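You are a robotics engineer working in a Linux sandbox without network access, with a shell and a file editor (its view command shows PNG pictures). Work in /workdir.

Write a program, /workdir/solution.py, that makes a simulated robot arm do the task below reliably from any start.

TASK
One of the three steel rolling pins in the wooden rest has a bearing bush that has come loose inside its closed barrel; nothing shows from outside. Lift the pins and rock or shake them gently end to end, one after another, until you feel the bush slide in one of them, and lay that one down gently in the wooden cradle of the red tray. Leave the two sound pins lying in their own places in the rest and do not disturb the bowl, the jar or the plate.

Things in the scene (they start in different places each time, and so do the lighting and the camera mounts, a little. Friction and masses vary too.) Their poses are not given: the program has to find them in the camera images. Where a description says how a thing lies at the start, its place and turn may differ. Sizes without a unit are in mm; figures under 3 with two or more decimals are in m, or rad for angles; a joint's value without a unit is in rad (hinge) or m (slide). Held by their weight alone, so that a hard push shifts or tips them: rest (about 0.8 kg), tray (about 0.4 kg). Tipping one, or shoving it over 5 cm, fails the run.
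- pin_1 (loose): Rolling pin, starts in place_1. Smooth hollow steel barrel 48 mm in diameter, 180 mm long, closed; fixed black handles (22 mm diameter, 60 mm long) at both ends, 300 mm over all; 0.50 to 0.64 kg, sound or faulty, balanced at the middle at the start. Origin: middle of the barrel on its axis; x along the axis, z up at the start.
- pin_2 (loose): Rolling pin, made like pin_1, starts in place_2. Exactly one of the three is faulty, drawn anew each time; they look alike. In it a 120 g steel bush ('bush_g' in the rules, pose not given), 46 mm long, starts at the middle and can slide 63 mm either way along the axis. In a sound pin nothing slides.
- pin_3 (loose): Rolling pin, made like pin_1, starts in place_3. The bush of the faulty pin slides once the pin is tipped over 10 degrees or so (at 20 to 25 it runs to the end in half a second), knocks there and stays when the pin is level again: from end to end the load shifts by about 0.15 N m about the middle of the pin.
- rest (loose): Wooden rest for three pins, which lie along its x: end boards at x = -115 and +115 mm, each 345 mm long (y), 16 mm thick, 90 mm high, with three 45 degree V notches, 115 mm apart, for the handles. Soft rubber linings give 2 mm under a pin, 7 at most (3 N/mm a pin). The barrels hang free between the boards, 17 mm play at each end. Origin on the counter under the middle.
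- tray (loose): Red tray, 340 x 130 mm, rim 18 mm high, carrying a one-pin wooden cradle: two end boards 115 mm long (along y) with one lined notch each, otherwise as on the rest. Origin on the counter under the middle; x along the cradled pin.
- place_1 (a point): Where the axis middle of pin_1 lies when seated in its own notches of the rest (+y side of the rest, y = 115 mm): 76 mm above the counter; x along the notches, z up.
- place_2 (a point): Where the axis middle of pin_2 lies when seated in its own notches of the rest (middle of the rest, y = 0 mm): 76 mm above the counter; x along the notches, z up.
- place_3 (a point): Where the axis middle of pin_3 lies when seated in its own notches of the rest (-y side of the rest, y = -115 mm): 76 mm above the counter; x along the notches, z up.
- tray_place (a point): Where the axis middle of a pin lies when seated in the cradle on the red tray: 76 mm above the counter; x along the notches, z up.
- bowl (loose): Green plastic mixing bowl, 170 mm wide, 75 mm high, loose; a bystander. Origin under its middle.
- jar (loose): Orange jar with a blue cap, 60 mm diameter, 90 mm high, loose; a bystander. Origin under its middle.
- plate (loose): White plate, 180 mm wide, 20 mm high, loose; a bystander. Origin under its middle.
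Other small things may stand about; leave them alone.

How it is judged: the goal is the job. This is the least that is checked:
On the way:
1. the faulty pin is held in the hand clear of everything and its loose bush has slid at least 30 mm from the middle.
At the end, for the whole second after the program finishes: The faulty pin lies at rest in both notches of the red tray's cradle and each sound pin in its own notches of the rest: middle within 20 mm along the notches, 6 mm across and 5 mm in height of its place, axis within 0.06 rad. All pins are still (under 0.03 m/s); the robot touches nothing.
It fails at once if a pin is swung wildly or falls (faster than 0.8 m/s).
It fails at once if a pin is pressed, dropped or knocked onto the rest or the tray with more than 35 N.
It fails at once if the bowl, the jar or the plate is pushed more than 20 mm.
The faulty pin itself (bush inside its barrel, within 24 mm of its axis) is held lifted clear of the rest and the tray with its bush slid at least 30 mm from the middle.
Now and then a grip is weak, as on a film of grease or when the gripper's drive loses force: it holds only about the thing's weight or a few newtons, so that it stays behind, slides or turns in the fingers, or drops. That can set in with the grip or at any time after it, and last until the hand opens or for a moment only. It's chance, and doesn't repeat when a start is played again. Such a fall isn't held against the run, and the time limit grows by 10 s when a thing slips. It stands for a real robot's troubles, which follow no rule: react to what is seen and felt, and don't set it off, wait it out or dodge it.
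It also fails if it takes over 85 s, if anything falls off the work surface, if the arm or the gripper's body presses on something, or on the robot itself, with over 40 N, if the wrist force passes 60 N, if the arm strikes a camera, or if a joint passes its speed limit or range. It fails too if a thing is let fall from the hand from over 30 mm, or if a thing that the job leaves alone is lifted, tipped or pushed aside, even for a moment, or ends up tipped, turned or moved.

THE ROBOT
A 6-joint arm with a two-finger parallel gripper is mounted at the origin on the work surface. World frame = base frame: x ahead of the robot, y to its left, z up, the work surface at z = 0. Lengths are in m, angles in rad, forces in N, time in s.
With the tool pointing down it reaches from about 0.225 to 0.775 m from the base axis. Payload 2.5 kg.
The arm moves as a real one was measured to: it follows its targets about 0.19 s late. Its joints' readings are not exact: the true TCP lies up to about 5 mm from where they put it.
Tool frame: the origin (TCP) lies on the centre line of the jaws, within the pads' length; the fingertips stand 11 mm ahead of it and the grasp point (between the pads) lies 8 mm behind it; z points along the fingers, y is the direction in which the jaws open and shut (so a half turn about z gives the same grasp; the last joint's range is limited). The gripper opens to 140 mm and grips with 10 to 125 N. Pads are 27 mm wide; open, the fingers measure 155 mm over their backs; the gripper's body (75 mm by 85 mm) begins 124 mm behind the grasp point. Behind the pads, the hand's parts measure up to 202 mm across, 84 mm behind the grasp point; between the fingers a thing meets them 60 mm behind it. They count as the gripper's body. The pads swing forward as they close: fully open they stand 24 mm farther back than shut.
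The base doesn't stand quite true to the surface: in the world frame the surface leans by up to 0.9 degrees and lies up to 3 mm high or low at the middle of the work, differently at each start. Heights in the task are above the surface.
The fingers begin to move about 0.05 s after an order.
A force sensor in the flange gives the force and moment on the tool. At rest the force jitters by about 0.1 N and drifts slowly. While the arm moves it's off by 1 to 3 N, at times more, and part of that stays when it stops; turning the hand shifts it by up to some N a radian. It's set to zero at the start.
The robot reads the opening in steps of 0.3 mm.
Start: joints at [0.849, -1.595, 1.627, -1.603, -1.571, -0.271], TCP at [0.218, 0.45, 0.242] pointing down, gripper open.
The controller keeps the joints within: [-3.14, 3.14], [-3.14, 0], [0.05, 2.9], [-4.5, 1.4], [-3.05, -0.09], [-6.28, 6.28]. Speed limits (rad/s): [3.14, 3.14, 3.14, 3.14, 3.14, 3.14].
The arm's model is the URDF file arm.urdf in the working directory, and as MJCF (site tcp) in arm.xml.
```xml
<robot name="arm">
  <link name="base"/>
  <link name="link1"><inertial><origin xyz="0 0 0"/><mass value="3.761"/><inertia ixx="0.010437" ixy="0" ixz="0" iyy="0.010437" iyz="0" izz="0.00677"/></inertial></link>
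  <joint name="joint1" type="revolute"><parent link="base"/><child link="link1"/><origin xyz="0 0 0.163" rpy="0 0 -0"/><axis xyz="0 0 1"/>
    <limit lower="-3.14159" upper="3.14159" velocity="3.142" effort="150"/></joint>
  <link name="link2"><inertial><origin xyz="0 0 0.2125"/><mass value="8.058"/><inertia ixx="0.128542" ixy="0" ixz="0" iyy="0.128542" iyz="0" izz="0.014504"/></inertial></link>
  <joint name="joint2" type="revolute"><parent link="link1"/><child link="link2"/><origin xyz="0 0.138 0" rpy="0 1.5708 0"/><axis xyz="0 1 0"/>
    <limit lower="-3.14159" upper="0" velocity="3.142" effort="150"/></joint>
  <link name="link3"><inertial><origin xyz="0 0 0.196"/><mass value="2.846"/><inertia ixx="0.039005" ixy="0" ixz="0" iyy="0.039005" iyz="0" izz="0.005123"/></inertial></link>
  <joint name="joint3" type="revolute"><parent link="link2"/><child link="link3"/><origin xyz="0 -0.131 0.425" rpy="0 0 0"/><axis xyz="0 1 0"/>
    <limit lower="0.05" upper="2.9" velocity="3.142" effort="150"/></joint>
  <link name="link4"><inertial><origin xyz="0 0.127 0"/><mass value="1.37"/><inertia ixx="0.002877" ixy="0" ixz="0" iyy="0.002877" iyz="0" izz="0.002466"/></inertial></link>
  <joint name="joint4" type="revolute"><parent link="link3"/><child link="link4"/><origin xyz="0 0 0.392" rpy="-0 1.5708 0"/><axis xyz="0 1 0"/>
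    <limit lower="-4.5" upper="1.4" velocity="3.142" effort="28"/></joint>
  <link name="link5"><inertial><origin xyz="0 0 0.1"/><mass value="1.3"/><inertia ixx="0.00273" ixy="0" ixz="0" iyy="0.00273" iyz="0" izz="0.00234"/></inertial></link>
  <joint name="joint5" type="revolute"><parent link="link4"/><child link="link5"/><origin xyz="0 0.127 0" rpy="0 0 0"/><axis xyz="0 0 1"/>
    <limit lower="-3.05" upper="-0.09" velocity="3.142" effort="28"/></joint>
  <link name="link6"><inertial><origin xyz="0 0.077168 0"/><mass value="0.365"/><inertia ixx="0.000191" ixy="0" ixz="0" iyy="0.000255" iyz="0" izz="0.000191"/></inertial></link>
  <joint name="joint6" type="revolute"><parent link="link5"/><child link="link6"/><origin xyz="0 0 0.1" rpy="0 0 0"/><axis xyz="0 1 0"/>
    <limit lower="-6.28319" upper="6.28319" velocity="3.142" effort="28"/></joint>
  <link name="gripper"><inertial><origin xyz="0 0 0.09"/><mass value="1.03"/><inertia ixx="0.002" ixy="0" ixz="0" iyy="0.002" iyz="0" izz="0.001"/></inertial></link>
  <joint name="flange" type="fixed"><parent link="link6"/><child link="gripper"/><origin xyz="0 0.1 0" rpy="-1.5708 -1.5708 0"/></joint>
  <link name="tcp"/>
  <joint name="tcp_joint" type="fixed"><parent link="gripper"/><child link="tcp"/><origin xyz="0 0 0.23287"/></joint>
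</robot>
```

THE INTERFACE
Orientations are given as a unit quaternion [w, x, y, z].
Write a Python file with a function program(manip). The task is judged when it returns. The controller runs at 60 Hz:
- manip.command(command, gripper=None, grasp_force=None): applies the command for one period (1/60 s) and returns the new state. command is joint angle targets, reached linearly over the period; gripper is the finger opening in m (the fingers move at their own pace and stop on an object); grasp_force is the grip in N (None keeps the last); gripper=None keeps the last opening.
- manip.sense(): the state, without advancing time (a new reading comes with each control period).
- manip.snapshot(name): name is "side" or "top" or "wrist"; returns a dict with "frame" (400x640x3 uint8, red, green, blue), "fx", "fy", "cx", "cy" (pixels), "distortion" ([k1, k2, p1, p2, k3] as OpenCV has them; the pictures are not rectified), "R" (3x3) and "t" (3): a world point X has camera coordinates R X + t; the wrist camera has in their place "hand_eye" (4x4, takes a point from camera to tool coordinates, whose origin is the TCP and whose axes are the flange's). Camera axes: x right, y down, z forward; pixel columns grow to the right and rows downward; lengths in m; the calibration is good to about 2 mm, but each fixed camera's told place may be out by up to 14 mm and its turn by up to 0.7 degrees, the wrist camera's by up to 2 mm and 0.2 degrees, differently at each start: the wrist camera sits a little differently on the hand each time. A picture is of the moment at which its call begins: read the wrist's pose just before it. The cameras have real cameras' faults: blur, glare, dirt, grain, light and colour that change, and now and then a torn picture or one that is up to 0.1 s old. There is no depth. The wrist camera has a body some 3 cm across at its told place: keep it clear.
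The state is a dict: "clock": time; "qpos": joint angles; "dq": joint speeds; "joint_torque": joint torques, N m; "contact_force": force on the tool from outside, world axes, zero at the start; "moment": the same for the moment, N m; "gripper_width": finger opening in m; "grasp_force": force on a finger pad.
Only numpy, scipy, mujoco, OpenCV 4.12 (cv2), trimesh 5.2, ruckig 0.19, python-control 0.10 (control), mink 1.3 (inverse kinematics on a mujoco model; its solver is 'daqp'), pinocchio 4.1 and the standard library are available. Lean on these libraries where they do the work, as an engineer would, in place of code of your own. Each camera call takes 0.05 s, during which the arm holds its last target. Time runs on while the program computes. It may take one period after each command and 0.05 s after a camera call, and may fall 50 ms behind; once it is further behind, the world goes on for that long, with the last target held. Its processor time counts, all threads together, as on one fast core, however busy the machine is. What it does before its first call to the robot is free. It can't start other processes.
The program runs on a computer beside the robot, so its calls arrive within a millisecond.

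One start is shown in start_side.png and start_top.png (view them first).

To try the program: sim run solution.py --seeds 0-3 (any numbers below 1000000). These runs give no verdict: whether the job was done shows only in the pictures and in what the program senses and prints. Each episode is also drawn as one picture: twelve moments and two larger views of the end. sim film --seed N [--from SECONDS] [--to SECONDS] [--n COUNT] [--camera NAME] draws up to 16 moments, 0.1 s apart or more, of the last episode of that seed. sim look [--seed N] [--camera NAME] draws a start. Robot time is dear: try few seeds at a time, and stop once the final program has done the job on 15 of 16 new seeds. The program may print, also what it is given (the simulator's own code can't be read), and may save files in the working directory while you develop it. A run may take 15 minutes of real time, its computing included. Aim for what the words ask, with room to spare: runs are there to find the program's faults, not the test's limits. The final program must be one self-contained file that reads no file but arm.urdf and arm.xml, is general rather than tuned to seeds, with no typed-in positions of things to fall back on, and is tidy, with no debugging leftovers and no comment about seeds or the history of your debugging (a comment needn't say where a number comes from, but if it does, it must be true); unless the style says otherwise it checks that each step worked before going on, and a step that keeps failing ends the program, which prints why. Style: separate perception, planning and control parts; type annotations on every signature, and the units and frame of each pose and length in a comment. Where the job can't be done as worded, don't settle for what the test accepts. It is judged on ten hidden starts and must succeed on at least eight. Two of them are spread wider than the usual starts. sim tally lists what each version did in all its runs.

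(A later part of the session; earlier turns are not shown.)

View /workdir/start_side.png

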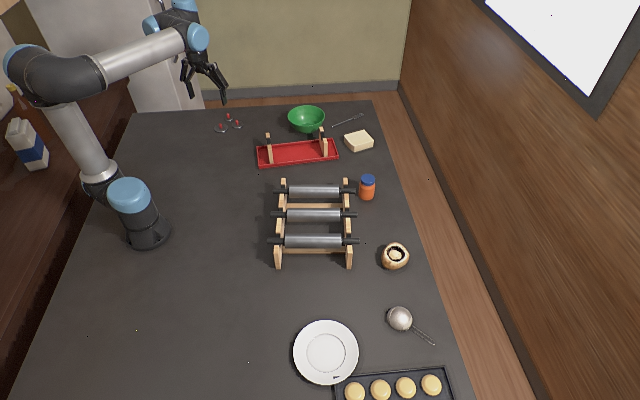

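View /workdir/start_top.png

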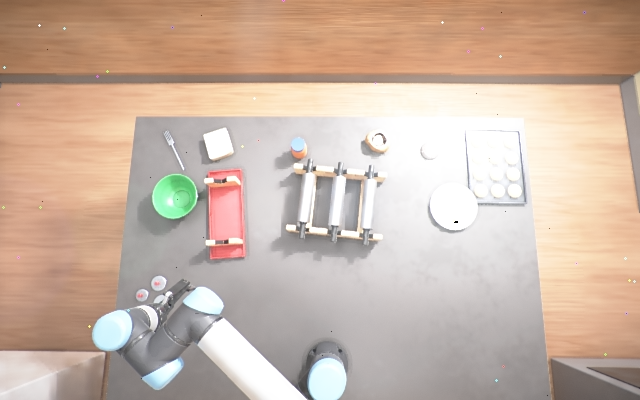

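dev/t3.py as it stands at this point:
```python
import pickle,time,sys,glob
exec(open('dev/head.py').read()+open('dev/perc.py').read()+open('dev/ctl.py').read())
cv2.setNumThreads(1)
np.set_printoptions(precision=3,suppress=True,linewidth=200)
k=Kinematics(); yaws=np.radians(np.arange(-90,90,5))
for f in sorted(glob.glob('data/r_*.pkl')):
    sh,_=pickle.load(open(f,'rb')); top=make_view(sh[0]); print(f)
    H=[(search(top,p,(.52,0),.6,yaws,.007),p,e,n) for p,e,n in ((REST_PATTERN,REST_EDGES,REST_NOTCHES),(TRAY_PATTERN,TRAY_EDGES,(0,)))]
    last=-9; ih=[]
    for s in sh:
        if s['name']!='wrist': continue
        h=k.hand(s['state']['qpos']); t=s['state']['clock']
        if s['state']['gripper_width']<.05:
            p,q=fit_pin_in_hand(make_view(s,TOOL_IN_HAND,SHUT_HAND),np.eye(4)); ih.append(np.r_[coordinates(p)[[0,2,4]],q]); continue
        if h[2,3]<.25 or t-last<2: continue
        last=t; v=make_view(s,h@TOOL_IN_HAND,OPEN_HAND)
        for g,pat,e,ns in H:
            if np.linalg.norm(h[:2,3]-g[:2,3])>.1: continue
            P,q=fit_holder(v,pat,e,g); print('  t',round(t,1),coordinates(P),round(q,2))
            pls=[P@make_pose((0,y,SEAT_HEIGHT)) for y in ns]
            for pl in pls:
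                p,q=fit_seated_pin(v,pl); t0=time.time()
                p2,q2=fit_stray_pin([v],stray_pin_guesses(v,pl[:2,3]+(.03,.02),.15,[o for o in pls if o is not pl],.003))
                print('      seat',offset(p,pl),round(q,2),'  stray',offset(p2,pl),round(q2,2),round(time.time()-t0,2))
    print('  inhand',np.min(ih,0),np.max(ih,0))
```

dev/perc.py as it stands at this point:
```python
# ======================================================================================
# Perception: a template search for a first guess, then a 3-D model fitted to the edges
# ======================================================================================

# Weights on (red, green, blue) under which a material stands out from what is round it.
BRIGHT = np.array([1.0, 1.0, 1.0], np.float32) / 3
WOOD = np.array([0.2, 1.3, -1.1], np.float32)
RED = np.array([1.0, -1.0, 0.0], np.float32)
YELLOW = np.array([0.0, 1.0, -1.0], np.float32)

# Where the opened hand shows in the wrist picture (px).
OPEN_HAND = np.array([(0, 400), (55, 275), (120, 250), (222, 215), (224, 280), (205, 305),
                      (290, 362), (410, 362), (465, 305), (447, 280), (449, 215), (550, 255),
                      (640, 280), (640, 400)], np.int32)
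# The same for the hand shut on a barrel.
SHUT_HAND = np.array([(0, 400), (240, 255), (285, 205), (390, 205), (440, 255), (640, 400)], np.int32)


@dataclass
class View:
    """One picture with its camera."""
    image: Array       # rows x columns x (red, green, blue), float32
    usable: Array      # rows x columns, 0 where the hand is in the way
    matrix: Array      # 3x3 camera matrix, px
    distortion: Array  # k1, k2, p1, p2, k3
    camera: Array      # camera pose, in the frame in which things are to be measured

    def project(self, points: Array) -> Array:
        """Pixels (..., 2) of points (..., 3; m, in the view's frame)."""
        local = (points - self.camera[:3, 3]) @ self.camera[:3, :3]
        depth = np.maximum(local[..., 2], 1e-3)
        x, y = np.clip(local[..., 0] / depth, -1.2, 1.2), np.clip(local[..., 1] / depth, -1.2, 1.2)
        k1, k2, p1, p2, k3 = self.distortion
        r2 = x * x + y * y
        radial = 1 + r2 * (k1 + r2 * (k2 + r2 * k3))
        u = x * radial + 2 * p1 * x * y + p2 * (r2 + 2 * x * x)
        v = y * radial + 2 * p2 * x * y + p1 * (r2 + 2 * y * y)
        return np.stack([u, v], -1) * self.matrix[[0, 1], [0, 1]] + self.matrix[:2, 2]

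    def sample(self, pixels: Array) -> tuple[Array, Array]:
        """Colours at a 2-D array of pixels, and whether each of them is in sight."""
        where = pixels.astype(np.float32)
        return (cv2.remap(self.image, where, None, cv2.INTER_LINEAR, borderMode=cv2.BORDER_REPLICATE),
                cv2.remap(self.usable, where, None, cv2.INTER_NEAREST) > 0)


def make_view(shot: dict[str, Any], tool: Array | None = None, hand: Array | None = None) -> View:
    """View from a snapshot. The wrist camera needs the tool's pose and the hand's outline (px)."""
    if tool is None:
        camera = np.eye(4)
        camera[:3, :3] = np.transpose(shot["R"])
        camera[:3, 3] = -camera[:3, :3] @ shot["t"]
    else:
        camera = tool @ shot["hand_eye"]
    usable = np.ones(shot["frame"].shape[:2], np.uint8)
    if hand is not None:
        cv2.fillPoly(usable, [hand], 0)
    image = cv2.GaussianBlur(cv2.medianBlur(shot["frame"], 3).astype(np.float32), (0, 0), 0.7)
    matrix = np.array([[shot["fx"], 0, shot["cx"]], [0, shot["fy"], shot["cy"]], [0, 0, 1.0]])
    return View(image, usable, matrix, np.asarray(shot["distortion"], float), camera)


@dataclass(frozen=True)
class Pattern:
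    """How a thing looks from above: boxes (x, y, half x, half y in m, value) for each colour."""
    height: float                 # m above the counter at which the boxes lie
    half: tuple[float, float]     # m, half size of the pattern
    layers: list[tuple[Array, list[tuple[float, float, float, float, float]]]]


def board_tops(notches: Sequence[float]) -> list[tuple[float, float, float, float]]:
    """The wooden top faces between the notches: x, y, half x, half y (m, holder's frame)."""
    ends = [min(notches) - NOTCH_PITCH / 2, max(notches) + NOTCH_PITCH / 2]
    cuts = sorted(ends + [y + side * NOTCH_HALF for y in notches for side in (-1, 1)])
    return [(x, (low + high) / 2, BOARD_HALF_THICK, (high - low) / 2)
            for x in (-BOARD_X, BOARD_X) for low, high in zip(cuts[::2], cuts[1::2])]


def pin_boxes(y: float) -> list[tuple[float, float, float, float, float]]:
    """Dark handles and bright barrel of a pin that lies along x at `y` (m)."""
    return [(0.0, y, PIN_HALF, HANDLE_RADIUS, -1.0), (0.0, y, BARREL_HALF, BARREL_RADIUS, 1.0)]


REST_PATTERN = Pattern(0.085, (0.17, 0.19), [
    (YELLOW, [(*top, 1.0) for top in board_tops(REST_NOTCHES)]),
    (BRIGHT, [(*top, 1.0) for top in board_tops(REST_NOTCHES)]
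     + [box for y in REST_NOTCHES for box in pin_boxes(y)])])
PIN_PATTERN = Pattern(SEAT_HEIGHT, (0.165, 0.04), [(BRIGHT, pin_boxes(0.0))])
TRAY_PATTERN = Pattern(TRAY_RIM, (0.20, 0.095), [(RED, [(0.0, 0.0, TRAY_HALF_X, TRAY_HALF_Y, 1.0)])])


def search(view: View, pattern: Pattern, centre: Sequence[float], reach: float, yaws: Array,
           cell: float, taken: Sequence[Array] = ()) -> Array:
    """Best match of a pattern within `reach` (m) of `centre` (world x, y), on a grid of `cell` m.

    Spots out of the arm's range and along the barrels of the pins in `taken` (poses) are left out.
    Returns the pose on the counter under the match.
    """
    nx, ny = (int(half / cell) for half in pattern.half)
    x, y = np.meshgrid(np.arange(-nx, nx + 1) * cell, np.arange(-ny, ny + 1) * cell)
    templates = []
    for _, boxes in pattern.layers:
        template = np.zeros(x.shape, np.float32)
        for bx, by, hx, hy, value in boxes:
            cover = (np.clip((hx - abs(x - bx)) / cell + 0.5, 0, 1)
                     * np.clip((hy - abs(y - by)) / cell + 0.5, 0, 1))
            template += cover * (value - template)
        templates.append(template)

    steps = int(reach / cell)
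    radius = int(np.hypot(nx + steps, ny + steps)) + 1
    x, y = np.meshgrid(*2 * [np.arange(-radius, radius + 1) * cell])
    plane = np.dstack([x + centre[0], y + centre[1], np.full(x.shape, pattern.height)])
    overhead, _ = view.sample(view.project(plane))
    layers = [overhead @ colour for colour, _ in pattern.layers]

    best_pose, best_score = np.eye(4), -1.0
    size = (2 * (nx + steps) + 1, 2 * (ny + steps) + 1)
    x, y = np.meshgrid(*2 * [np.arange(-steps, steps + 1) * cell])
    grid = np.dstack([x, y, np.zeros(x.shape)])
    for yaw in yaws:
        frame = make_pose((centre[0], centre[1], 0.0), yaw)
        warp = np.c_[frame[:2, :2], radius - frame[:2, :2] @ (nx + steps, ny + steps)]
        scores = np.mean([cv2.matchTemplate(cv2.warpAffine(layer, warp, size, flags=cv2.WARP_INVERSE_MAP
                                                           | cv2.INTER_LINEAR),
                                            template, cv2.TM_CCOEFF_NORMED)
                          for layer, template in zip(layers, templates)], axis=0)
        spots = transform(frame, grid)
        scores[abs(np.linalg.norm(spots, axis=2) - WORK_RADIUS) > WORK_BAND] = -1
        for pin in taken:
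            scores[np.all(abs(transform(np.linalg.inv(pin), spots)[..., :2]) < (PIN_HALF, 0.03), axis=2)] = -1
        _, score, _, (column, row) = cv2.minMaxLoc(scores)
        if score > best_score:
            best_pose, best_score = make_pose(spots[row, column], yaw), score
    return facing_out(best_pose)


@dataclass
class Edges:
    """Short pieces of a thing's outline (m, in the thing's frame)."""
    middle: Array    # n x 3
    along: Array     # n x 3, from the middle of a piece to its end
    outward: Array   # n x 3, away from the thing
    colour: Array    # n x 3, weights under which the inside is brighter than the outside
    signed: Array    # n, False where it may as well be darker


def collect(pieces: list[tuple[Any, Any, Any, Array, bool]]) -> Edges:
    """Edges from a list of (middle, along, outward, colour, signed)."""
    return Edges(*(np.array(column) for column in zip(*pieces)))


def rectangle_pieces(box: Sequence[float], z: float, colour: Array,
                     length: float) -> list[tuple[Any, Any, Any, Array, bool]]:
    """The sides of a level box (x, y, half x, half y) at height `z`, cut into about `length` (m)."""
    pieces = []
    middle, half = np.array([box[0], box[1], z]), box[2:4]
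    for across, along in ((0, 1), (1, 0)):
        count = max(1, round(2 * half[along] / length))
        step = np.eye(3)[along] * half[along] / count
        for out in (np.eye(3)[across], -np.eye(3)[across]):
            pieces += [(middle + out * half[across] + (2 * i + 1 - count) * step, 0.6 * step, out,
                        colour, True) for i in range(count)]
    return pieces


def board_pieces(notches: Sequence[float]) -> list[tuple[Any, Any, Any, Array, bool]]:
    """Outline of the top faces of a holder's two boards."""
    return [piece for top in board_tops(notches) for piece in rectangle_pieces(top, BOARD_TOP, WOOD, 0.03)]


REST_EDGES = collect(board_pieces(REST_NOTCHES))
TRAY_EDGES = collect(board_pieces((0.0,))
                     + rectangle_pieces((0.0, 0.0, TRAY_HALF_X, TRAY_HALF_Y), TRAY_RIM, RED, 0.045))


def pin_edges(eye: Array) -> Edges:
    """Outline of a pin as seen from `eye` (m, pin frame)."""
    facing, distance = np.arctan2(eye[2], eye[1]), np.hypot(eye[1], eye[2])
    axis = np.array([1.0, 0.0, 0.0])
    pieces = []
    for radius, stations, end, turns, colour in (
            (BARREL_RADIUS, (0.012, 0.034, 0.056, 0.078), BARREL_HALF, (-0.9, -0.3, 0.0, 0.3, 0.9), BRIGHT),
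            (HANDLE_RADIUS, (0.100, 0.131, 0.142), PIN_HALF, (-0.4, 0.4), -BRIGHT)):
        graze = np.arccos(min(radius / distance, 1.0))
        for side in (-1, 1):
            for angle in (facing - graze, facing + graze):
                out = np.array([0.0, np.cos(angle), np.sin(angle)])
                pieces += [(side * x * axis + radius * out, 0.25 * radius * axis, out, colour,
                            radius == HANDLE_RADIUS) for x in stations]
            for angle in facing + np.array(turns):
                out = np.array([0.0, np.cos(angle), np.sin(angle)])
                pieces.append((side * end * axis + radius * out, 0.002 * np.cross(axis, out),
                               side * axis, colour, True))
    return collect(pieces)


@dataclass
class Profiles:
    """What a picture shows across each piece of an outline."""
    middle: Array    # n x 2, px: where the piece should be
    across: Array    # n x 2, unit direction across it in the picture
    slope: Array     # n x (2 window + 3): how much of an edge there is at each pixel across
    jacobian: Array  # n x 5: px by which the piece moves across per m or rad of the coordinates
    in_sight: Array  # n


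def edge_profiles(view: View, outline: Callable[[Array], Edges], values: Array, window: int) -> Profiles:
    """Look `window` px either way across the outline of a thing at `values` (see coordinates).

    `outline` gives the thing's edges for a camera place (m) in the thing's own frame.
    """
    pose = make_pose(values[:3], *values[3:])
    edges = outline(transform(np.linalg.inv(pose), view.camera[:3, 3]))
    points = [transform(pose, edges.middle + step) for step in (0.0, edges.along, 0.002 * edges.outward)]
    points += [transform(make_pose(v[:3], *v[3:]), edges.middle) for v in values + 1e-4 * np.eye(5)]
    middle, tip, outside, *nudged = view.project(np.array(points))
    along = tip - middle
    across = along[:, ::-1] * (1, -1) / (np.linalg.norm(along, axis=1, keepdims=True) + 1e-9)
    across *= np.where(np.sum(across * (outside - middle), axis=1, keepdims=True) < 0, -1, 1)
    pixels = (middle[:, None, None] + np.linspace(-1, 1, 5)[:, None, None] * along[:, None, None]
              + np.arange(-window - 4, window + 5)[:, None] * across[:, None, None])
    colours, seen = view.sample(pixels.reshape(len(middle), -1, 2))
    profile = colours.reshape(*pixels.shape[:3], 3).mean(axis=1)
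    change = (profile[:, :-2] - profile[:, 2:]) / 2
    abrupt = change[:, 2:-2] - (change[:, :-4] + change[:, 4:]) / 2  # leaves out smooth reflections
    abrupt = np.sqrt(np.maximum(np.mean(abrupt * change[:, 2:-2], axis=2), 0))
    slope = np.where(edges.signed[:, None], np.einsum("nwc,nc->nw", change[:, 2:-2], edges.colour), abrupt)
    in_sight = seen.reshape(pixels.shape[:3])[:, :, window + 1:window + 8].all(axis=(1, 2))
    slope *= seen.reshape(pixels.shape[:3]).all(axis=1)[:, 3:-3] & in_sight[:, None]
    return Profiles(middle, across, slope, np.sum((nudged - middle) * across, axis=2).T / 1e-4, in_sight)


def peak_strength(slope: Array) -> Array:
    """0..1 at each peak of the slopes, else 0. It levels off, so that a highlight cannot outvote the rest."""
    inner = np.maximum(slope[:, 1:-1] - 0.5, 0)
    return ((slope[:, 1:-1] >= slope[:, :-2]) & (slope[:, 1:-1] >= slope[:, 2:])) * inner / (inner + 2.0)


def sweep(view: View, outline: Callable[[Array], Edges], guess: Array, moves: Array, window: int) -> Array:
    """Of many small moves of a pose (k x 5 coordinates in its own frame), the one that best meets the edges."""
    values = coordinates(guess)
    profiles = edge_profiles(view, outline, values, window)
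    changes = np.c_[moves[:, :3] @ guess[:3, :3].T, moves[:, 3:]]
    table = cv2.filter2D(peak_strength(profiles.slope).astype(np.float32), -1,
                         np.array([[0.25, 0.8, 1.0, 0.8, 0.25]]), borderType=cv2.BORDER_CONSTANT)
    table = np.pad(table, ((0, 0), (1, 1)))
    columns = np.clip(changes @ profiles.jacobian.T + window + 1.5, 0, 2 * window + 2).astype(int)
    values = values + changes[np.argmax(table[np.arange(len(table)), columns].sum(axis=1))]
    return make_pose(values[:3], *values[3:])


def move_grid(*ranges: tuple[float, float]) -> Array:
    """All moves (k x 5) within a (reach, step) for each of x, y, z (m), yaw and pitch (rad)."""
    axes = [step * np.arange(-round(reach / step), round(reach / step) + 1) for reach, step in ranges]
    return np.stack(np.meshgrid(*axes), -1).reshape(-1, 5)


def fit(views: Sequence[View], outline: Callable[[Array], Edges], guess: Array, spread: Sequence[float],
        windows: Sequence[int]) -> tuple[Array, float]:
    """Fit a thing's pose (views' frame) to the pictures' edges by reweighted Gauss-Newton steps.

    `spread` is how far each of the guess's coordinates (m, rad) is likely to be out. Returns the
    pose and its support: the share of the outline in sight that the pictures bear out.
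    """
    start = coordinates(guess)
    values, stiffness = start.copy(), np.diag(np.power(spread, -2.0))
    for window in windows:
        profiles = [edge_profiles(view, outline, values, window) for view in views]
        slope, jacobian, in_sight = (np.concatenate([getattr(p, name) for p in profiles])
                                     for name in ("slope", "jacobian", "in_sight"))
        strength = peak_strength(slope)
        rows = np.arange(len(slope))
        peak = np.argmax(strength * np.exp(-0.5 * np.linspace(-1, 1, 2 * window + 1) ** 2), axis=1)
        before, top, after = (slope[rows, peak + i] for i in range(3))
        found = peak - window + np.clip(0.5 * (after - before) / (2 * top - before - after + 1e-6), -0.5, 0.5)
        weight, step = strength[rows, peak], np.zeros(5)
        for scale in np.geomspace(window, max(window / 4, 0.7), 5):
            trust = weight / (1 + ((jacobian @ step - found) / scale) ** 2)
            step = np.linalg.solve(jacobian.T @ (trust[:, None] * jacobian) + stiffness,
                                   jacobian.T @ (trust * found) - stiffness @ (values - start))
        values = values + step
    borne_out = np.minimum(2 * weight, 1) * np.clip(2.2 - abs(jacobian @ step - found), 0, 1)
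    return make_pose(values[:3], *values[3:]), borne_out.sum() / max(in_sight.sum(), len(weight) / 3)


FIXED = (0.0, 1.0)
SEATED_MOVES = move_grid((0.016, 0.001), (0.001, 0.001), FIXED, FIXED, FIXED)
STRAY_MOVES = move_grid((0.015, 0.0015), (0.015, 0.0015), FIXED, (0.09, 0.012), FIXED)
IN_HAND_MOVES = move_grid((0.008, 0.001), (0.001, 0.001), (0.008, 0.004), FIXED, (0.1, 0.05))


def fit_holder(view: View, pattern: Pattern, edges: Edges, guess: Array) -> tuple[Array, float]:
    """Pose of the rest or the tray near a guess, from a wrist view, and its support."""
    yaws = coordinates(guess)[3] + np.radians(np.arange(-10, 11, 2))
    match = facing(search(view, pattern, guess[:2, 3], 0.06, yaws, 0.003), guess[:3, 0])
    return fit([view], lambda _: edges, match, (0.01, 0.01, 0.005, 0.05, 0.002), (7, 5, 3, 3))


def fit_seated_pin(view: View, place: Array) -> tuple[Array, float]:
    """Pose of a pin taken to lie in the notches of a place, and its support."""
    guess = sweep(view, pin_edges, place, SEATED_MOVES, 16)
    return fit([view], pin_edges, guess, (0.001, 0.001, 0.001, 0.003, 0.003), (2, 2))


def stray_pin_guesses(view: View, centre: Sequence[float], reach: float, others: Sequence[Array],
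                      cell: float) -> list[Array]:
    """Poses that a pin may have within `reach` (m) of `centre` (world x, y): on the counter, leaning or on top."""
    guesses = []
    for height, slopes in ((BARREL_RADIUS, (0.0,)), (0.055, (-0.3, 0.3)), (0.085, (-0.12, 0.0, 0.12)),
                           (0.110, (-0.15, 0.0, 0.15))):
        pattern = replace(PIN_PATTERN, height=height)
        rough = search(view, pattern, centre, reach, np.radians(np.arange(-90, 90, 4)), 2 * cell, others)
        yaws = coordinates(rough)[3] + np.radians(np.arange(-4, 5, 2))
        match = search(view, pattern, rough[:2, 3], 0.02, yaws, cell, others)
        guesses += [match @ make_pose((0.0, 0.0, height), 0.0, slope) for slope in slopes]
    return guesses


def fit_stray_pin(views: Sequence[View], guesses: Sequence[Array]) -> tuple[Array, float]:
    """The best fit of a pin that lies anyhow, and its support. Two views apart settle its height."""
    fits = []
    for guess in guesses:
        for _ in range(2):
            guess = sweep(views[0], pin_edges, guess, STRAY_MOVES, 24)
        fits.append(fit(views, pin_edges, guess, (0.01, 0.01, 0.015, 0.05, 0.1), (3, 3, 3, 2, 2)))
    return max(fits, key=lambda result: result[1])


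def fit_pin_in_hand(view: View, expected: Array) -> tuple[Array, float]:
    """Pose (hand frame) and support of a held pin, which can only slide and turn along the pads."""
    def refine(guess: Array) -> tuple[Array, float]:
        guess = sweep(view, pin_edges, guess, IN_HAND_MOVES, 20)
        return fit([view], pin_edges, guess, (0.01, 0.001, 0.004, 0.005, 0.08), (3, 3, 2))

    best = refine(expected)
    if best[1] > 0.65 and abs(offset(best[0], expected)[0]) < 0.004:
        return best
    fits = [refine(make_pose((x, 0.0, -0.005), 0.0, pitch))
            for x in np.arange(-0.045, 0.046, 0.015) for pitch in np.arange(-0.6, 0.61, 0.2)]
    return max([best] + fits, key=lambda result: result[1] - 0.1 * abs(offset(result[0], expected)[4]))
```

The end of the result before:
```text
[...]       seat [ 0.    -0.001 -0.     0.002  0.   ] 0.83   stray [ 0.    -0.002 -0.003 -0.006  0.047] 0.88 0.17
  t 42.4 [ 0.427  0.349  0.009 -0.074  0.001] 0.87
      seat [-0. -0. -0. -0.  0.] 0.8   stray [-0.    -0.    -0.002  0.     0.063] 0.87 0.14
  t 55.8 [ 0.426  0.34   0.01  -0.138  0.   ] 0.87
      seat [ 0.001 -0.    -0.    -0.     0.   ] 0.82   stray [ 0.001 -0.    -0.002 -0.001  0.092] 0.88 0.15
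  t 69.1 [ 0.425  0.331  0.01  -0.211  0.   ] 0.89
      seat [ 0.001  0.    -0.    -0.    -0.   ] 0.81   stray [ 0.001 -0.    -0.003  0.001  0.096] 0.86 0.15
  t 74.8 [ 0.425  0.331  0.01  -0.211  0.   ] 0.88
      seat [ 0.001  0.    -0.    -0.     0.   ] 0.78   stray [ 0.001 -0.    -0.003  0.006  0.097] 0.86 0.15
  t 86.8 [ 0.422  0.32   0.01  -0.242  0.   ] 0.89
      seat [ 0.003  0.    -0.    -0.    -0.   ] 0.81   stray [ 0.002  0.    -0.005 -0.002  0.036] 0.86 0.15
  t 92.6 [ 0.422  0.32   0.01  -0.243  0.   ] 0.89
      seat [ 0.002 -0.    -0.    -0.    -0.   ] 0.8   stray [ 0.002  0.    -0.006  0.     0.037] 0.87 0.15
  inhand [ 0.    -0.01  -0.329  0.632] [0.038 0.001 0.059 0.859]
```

```bash
cd /workdir; python - <<'E'
s=open('dev/perc.py').read()
s=s.replace('''YELLOW = np''','''STEEL = np.array([-0.7, 0.0, 1.7], np.float32)
YELLOW = np''')
s=s.replace("[(BRIGHT, pin_boxes(0.0))])","[(STEEL, pin_boxes(0.0)), (BRIGHT, pin_boxes(0.0))])")
s=s.replace('''    overhead, _ = view.sample(view.project(plane))
''','''    overhead, seen = view.sample(view.project(plane))
    overhead[~seen] = np.median(view.image[::8, ::8], axis=(0, 1))
''').replace("< (PIN_HALF, 0.03)","< (PIN_HALF, 0.04)")
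s=s.replace('''    return fit([view], lambda _: edges, match,''','''    match = sweep(view, lambda _: edges, match, HOLDER_MOVES, 30)
    return fit([view], lambda _: edges, match,''').replace("(7, 5, 3, 3))","(5, 4, 3, 3))")
s=s.replace("SEATED_MOVES =","HOLDER_MOVES = move_grid((0.024, 0.0015), (0.006, 0.0015), FIXED, (0.03, 0.01), FIXED)\nSEATED_MOVES =")
open('dev/perc.py','w').write(s)
E
python dev/t3.py | cut -c1-130
```

```text
data/r_213400518.pkl
  t 1.9 [ 0.578  0.266  0.004 -0.188  0.   ] 0.94
      seat [-0.005  0.001  0.    -0.    -0.   ] 0.26   stray [0.084 0.187 0.003 0.333 0.114] 0.2 0.17
  t 46.3 [ 0.586 -0.137 -0.002 -0.174  0.   ] 0.86
      seat [-0.001 -0.    -0.    -0.     0.   ] 0.86   stray [-0.001 -0.    -0.001  0.004  0.011] 0.84 0.2
      seat [-0.    -0.001 -0.    -0.    -0.   ] 0.71   stray [-0.001 -0.001 -0.001 -0.001  0.01 ] 0.73 0.2
      seat [ 0.    -0.001 -0.     0.    -0.   ] 0.77   stray [ 0.004  0.009 -0.018 -0.065  0.315] 0.56 0.2
  inhand [-0.    -0.004 -0.036  0.722] [0.001 0.001 0.042 0.855]
data/r_213406498.pkl
  t 1.8 [ 0.499  0.191  0.003 -0.043  0.   ] 0.95
      seat [ 0.008 -0.001  0.     0.    -0.   ] 0.27   stray [ 0.022  0.081 -0.031  0.024 -0.322] 0.34 0.17
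  t 46.0 [ 0.547 -0.149  0.001  0.171  0.   ] 0.82
      seat [ 0.    -0.     0.    -0.001  0.   ] 0.89   stray [-0.    -0.001  0.003  0.012  0.065] 0.92 0.2
      seat [ 0.    -0.001  0.     0.    -0.   ] 0.89   stray [-0.    -0.001  0.002  0.001  0.051] 0.88 0.19
      seat [ 0.    -0.001  0.     0.001  0.   ] 0.88   stray [ 0.    -0.001  0.001 -0.012  0.064] 0.89 0.19
  inhand [ 0.    -0.006 -0.029  0.714] [0.003 0.004 0.097 0.83 ]
data/r_213823614.pkl
  t 2.0 [ 0.529  0.179  0.004 -0.191  0.   ] 0.95
      seat [ 0.012  0.001 -0.     0.    -0.   ] 0.16   stray [ 0.001  0.171  0.033 -0.378 -0.137] 0.08 0.16
  t 4.0 [ 0.619 -0.17  -0.004 -0.098  0.   ] 0.77
      seat [ 0. -0.  0.  0. -0.] 0.79   stray [ 0.    -0.     0.001  0.002  0.001] 0.79 0.19
      seat [ 0.    -0.001 -0.     0.001  0.   ] 0.75   stray [ 0.    -0.001 -0.     0.003  0.02 ] 0.76 0.2
      seat [ 0.001 -0.001 -0.     0.001  0.   ] 0.81   stray [-0.039 -0.158  0.039  0.132 -0.003] 0.32 0.19
  t 23.8 [ 0.529  0.178  0.003 -0.191  0.   ] 0.92
      seat [-0.001 -0.    -0.001  0.     0.   ] 0.82   stray [-0.003  0.123  0.03  -0.027  0.154] 0.14 0.16
  t 25.8 [ 0.619 -0.17  -0.004 -0.097  0.   ] 0.77
      seat [ 0.014 -0.    -0.    -0.    -0.   ] 0.31   stray [-0.087  0.218  0.009 -0.165 -0.109] 0.72 0.19
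      seat [ 0.    -0.001 -0.    -0.     0.   ] 0.81   stray [ 0.    -0.001 -0.     0.     0.033] 0.8 0.19
      seat [ 0.001 -0.001 -0.     0.     0.   ] 0.8   stray [-0.04  -0.161  0.041  0.178  0.244] 0.28 0.19
  inhand [-0.001 -0.008 -0.019  0.774] [0.001 0.004 0.057 0.844]
data/r_213827859.pkl
  t 1.9 [ 0.536  0.23   0.001 -0.144 -0.   ] 0.93
      seat [ 0.013 -0.    -0.    -0.     0.   ] 0.26   stray [ 0.097  0.12  -0.026 -0.481  0.285] 0.21 0.17
  t 3.9 [ 0.572 -0.156 -0.003  0.024 -0.   ] 0.86
      seat [-0.    -0.    -0.     0.001 -0.   ] 0.89   stray [-0.001 -0.    -0.    -0.003 -0.023] 0.88 0.21
      seat [-0.    -0.001 -0.     0.    -0.   ] 0.78   stray [-0.    -0.001 -0.001  0.001 -0.004] 0.78 0.2
      seat [ 0.    -0.001 -0.    -0.001 -0.   ] 0.81   stray [-0.017 -0.128  0.039 -0.473 -0.178] 0.4 0.19
  t 25.7 [ 0.536  0.23   0.001 -0.144 -0.   ] 0.93
      seat [-0.    -0.    -0.001 -0.    -0.   ] 0.85   stray [ 0.054 -0.104  0.008 -0.373 -0.06 ] 0.27 0.16
  t 27.7 [ 0.572 -0.156 -0.003  0.024 -0.   ] 0.87
      seat [ 0.014  0.002  0.     0.    -0.   ] 0.41   stray [ 0.151 -0.03   0.009 -1.292 -0.025] 0.3 0.2
      seat [-0.    -0.001 -0.     0.    -0.   ] 0.79   stray [-0.    -0.001 -0.001  0.002 -0.012] 0.78 0.2
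      seat [ 0.    -0.001 -0.    -0.001 -0.   ] 0.81   stray [ 0.    -0.001 -0.001  0.001 -0.014] 0.81 0.2
  inhand [-0.001  0.001  0.006  0.786] [0.001 0.008 0.099 0.786]
data/r_213855546.pkl
  t 2.0 [ 0.565  0.169  0.005 -0.136  0.   ] 0.86
      seat [ 0.01 -0.   -0.    0.   -0.  ] 0.27   stray [-0.147 -0.101 -0.055  0.008  0.041] 0.22 0.17
  t 4.0 [ 0.622 -0.197  0.002 -0.174  0.   ] 0.9
      seat [-0.    -0.    -0.    -0.001  0.   ] 0.9   stray [-0.     0.    -0.002  0.002  0.019] 0.89 0.2
      seat [-0. -0. -0.  0.  0.] 0.72   stray [ 0.    -0.    -0.001  0.     0.02 ] 0.73 0.21
      seat [ 0.    -0.001 -0.     0.001  0.   ] 0.83   stray [ 0.    -0.001 -0.001 -0.005  0.03 ] 0.83 0.21
  t 29.8 [ 0.621 -0.197  0.002 -0.174  0.   ] 0.91
      seat [-0.    -0.    -0.    -0.001  0.   ] 0.88   stray [-0.     0.    -0.001 -0.004 -0.002] 0.9 0.2
      seat [ 0. -0. -0. -0.  0.] 0.78   stray [ 0.    -0.    -0.001  0.     0.02 ] 0.78 0.2
      seat [ 0.    -0.001  0.     0.001  0.   ] 0.83   stray [ 0.    -0.001 -0.     0.     0.006] 0.83 0.2
  t 37.2 [ 0.621 -0.197  0.001 -0.174  0.   ] 0.94
      seat [-0.     0.    -0.    -0.001  0.   ] 0.82   stray [-0.     0.    -0.001 -0.001  0.018] 0.83 0.2
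      seat [-0.    -0.    -0.     0.001  0.   ] 0.72   stray [-0.    -0.001 -0.001  0.004 -0.004] 0.72 0.2
      seat [ 0.     0.002 -0.001 -0.    -0.   ] 0.67   stray [ 0.003 -0.004 -0.014 -0.126  0.326] 0.65 0.19
  t 45.2 [ 0.566  0.169  0.005 -0.134  0.   ] 0.9
      seat [ 0.016  0.001 -0.    -0.    -0.   ] 0.43   stray [ 0.112  0.165  0.039 -1.052  0.009] 0.3 0.17
  inhand [ 0.001 -0.     0.02   0.786] [ 0.001 -0.     0.02   0.786]
data/r_213980085.pkl
  t 1.9 [ 0.427  0.349  0.01  -0.075  0.001] 0.88
      seat [-0.005 -0.     0.     0.     0.   ] 0.37   stray [ 0.101 -0.085 -0.024  0.042 -0.319] 0.42 0.16
  t 4.0 [ 0.425 -0.043  0.007 -0.059  0.   ] 0.7
      seat [-0.    -0.    -0.    -0.001  0.   ] 0.77   stray [-0.    -0.001  0.001  0.011  0.067] 0.83 0.2
      seat [-0.    -0.001 -0.     0.001  0.   ] 0.82   stray [-0.    -0.001 -0.001  0.004  0.038] 0.84 0.19
      seat [ 0.    -0.001 -0.     0.002  0.   ] 0.85   stray [ 0.078 -0.151 -0.028 -0.087 -0.297] 0.21 0.19
  t 22.1 [ 0.425 -0.043  0.007 -0.058  0.   ] 0.69
      seat [ 0.    -0.001  0.    -0.001  0.   ] 0.73   stray [-0.    -0.001  0.     0.011  0.071] 0.78 0.2
      seat [ 0.    -0.001  0.     0.     0.   ] 0.82   stray [-0.    -0.001 -0.     0.002  0.058] 0.86 0.19
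      seat [ 0.    -0.001 -0.     0.002  0.   ] 0.83   stray [ 0.084 -0.11   0.029 -0.095  0.015] 0.21 0.19
  t 42.4 [ 0.427  0.349  0.009 -0.074  0.001] 0.87
      seat [-0. -0. -0. -0.  0.] 0.8   stray [-0.    -0.    -0.002  0.     0.07 ] 0.87 0.16
  t 55.8 [ 0.426  0.34   0.01  -0.138  0.   ] 0.87
      seat [ 0.001 -0.    -0.    -0.     0.   ] 0.82   stray [ 0.001 -0.    -0.002 -0.001  0.092] 0.88 0.16
  t 69.1 [ 0.425  0.331  0.01  -0.21   0.   ] 0.89
      seat [ 0.001  0.    -0.    -0.    -0.   ] 0.81   stray [ 0.001  0.    -0.005 -0.002  0.05 ] 0.85 0.16
  t 74.8 [ 0.425  0.331  0.01  -0.211  0.   ] 0.88
      seat [ 0.001  0.    -0.    -0.     0.   ] 0.78   stray [ 0.001 -0.    -0.003  0.006  0.098] 0.86 0.16
  t 86.8 [ 0.422  0.32   0.01  -0.242  0.   ] 0.89
      seat [ 0.003  0.    -0.    -0.    -0.   ] 0.81   stray [ 0.083  0.074  0.024 -0.185 -0.189] 0.3 0.17
  t 92.6 [ 0.422  0.32   0.01  -0.243  0.   ] 0.89
      seat [ 0.002 -0.    -0.    -0.    -0.   ] 0.8   stray [ 0.05   0.083  0.028 -0.105 -0.168] 0.33 0.16
  inhand [ 0.    -0.01  -0.329  0.632] [0.038 0.001 0.059 0.859]
```

```bash
cd /workdir; python - <<'E'
s=open('dev/perc.py').read()
s=s.replace('''taken: Sequence[Array] = ()) -> Array:
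    """Best match of''','''taken: Sequence[Array] = (), count: int = 1) -> list[Array]:
    """The `count` best matches of''').replace("Returns the pose on the counter under the match.","Returns the poses on the counter under the matches, the best first.")
s=s.replace("    best_pose, best_score = np.eye(4), -1.0\n","    peaks = []\n")
a=s.index("        _, score, _, (column, row)"); b=s.index("@dataclass\nclass Edges")
s=s[:a]+'''        for _ in range(count):
            _, score, _, (column, row) = cv2.minMaxLoc(scores)
            peaks.append((score, make_pose(spots[row, column], yaw)))
            cv2.circle(scores, (column, row), int(0.03 / cell), -1.0, cv2.FILLED)

    matches: list[Array] = []
    for _, pose in sorted(peaks, key=lambda peak: -peak[0]):
        if len(matches) < count and not any(np.all(abs(offset(pose, old))[[0, 1, 3]] < (0.04, 0.025, 0.25))
                                            for old in matches):
            matches.append(pose)
    return [facing_out(pose) for pose in matches]


'''+s[b:]
s=s.replace("yaws, 0.003), guess","yaws, 0.003)[0], guess")
a=s.index("        rough = search"); b=s.index("    return guesses")
s=s[:a]+'''        for rough in search(view, pattern, centre, reach, np.radians(np.arange(-90, 90, 4)), 0.005, others, 4):
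            guesses += [rough @ make_pose((0.0, 0.0, height), 0.0, slope) for slope in slopes]
'''+s[b:]
s=s.replace('''others: Sequence[Array],
                      cell: float) -> list''','''others: Sequence[Array]) -> list''')
open('dev/perc.py','w').write(s)
s=open('dev/t3.py').read()
s=s.replace("yaws,.007),","yaws,.007)[0],").replace("not pl],.003)","not pl])").replace("print('      seat'","if q>.6: print('      seat'").replace("; print('  t'","; 0 and print('  t'")
open('dev/t3.py','w').write(s)
E
python dev/t3.py | cut -c45-130 | grep stray
```

```text
  ] 0.86   stray [ 0.007 -0.005 -0.049 -0.005  0.007] 0.62 0.52
  ] 0.71   stray [-0.001 -0.001 -0.001 -0.001  0.021] 0.73 0.52
  ] 0.77   stray [ 0.    -0.001 -0.001  0.006 -0.024] 0.79 0.51
  ] 0.89   stray [-0.    -0.001  0.003  0.012  0.065] 0.92 0.5
  ] 0.89   stray [-0.    -0.001  0.002  0.001  0.051] 0.88 0.51
  ] 0.88   stray [ 0.    -0.001  0.001 -0.012  0.065] 0.89 0.49
  ] 0.75   stray [ 0.    -0.001 -0.     0.003  0.02 ] 0.76 0.5
  ] 0.81   stray [ 0.009 -0.006 -0.049 -0.024 -0.112] 0.7 0.51
  ] 0.82   stray [-0.01  -0.017 -0.018 -0.022  0.356] 0.66 0.45
  ] 0.81   stray [ 0.    -0.001  0.    -0.     0.002] 0.81 0.5
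  ] 0.8   stray [ 0.009 -0.009 -0.049 -0.002 -0.11 ] 0.69 0.51
  ] 0.89   stray [-0.001 -0.    -0.    -0.003 -0.023] 0.88 0.52
  ] 0.78   stray [-0.    -0.001 -0.001  0.001 -0.004] 0.78 0.53
  ] 0.81   stray [ 0.    -0.001 -0.001  0.001 -0.014] 0.81 0.52
  ] 0.85   stray [-0.    -0.    -0.004 -0.001 -0.013] 0.87 0.47
  ] 0.79   stray [-0.    -0.001 -0.001  0.002 -0.012] 0.78 0.52
  ] 0.81   stray [ 0.    -0.002 -0.002 -0.001 -0.004] 0.81 0.51
  ] 0.9   stray [-0.     0.    -0.002  0.002  0.019] 0.89 0.51
  ] 0.83   stray [ 0.    -0.001 -0.001 -0.005  0.03 ] 0.83 0.5
  ] 0.88   stray [-0.     0.    -0.001 -0.004 -0.001] 0.9 0.51
  ] 0.83   stray [ 0.    -0.001 -0.     0.001  0.006] 0.83 0.51
  ] 0.82   stray [-0.     0.    -0.001 -0.002  0.018] 0.83 0.5
  ] 0.72   stray [-0.    -0.001 -0.001  0.001  0.005] 0.72 0.52
  ] 0.67   stray [ 0.002  0.004  0.     0.028 -0.102] 0.75 0.52
  ] 0.77   stray [-0.    -0.     0.     0.007  0.051] 0.82 0.51
  ] 0.82   stray [-0.    -0.001 -0.001  0.004  0.038] 0.84 0.51
  ] 0.85   stray [ 0.    -0.002 -0.002  0.001  0.023] 0.88 0.51
  ] 0.73   stray [-0.    -0.001 -0.001  0.006  0.052] 0.78 0.52
  ] 0.82   stray [-0.    -0.001 -0.     0.002  0.058] 0.86 0.52
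  ] 0.83   stray [ 0.    -0.002 -0.003 -0.006  0.047] 0.88 0.51
  ] 0.82   stray [ 0.001 -0.    -0.002  0.001  0.109] 0.88 0.5
  ] 0.81   stray [ 0.001 -0.    -0.003  0.001  0.096] 0.86 0.49
  ] 0.78   stray [ 0.001 -0.    -0.003  0.006  0.098] 0.86 0.49
  ] 0.81   stray [ 0.002  0.    -0.004 -0.001  0.078] 0.86 0.49
  ] 0.8   stray [ 0.002  0.    -0.006  0.     0.037] 0.87 0.49
```

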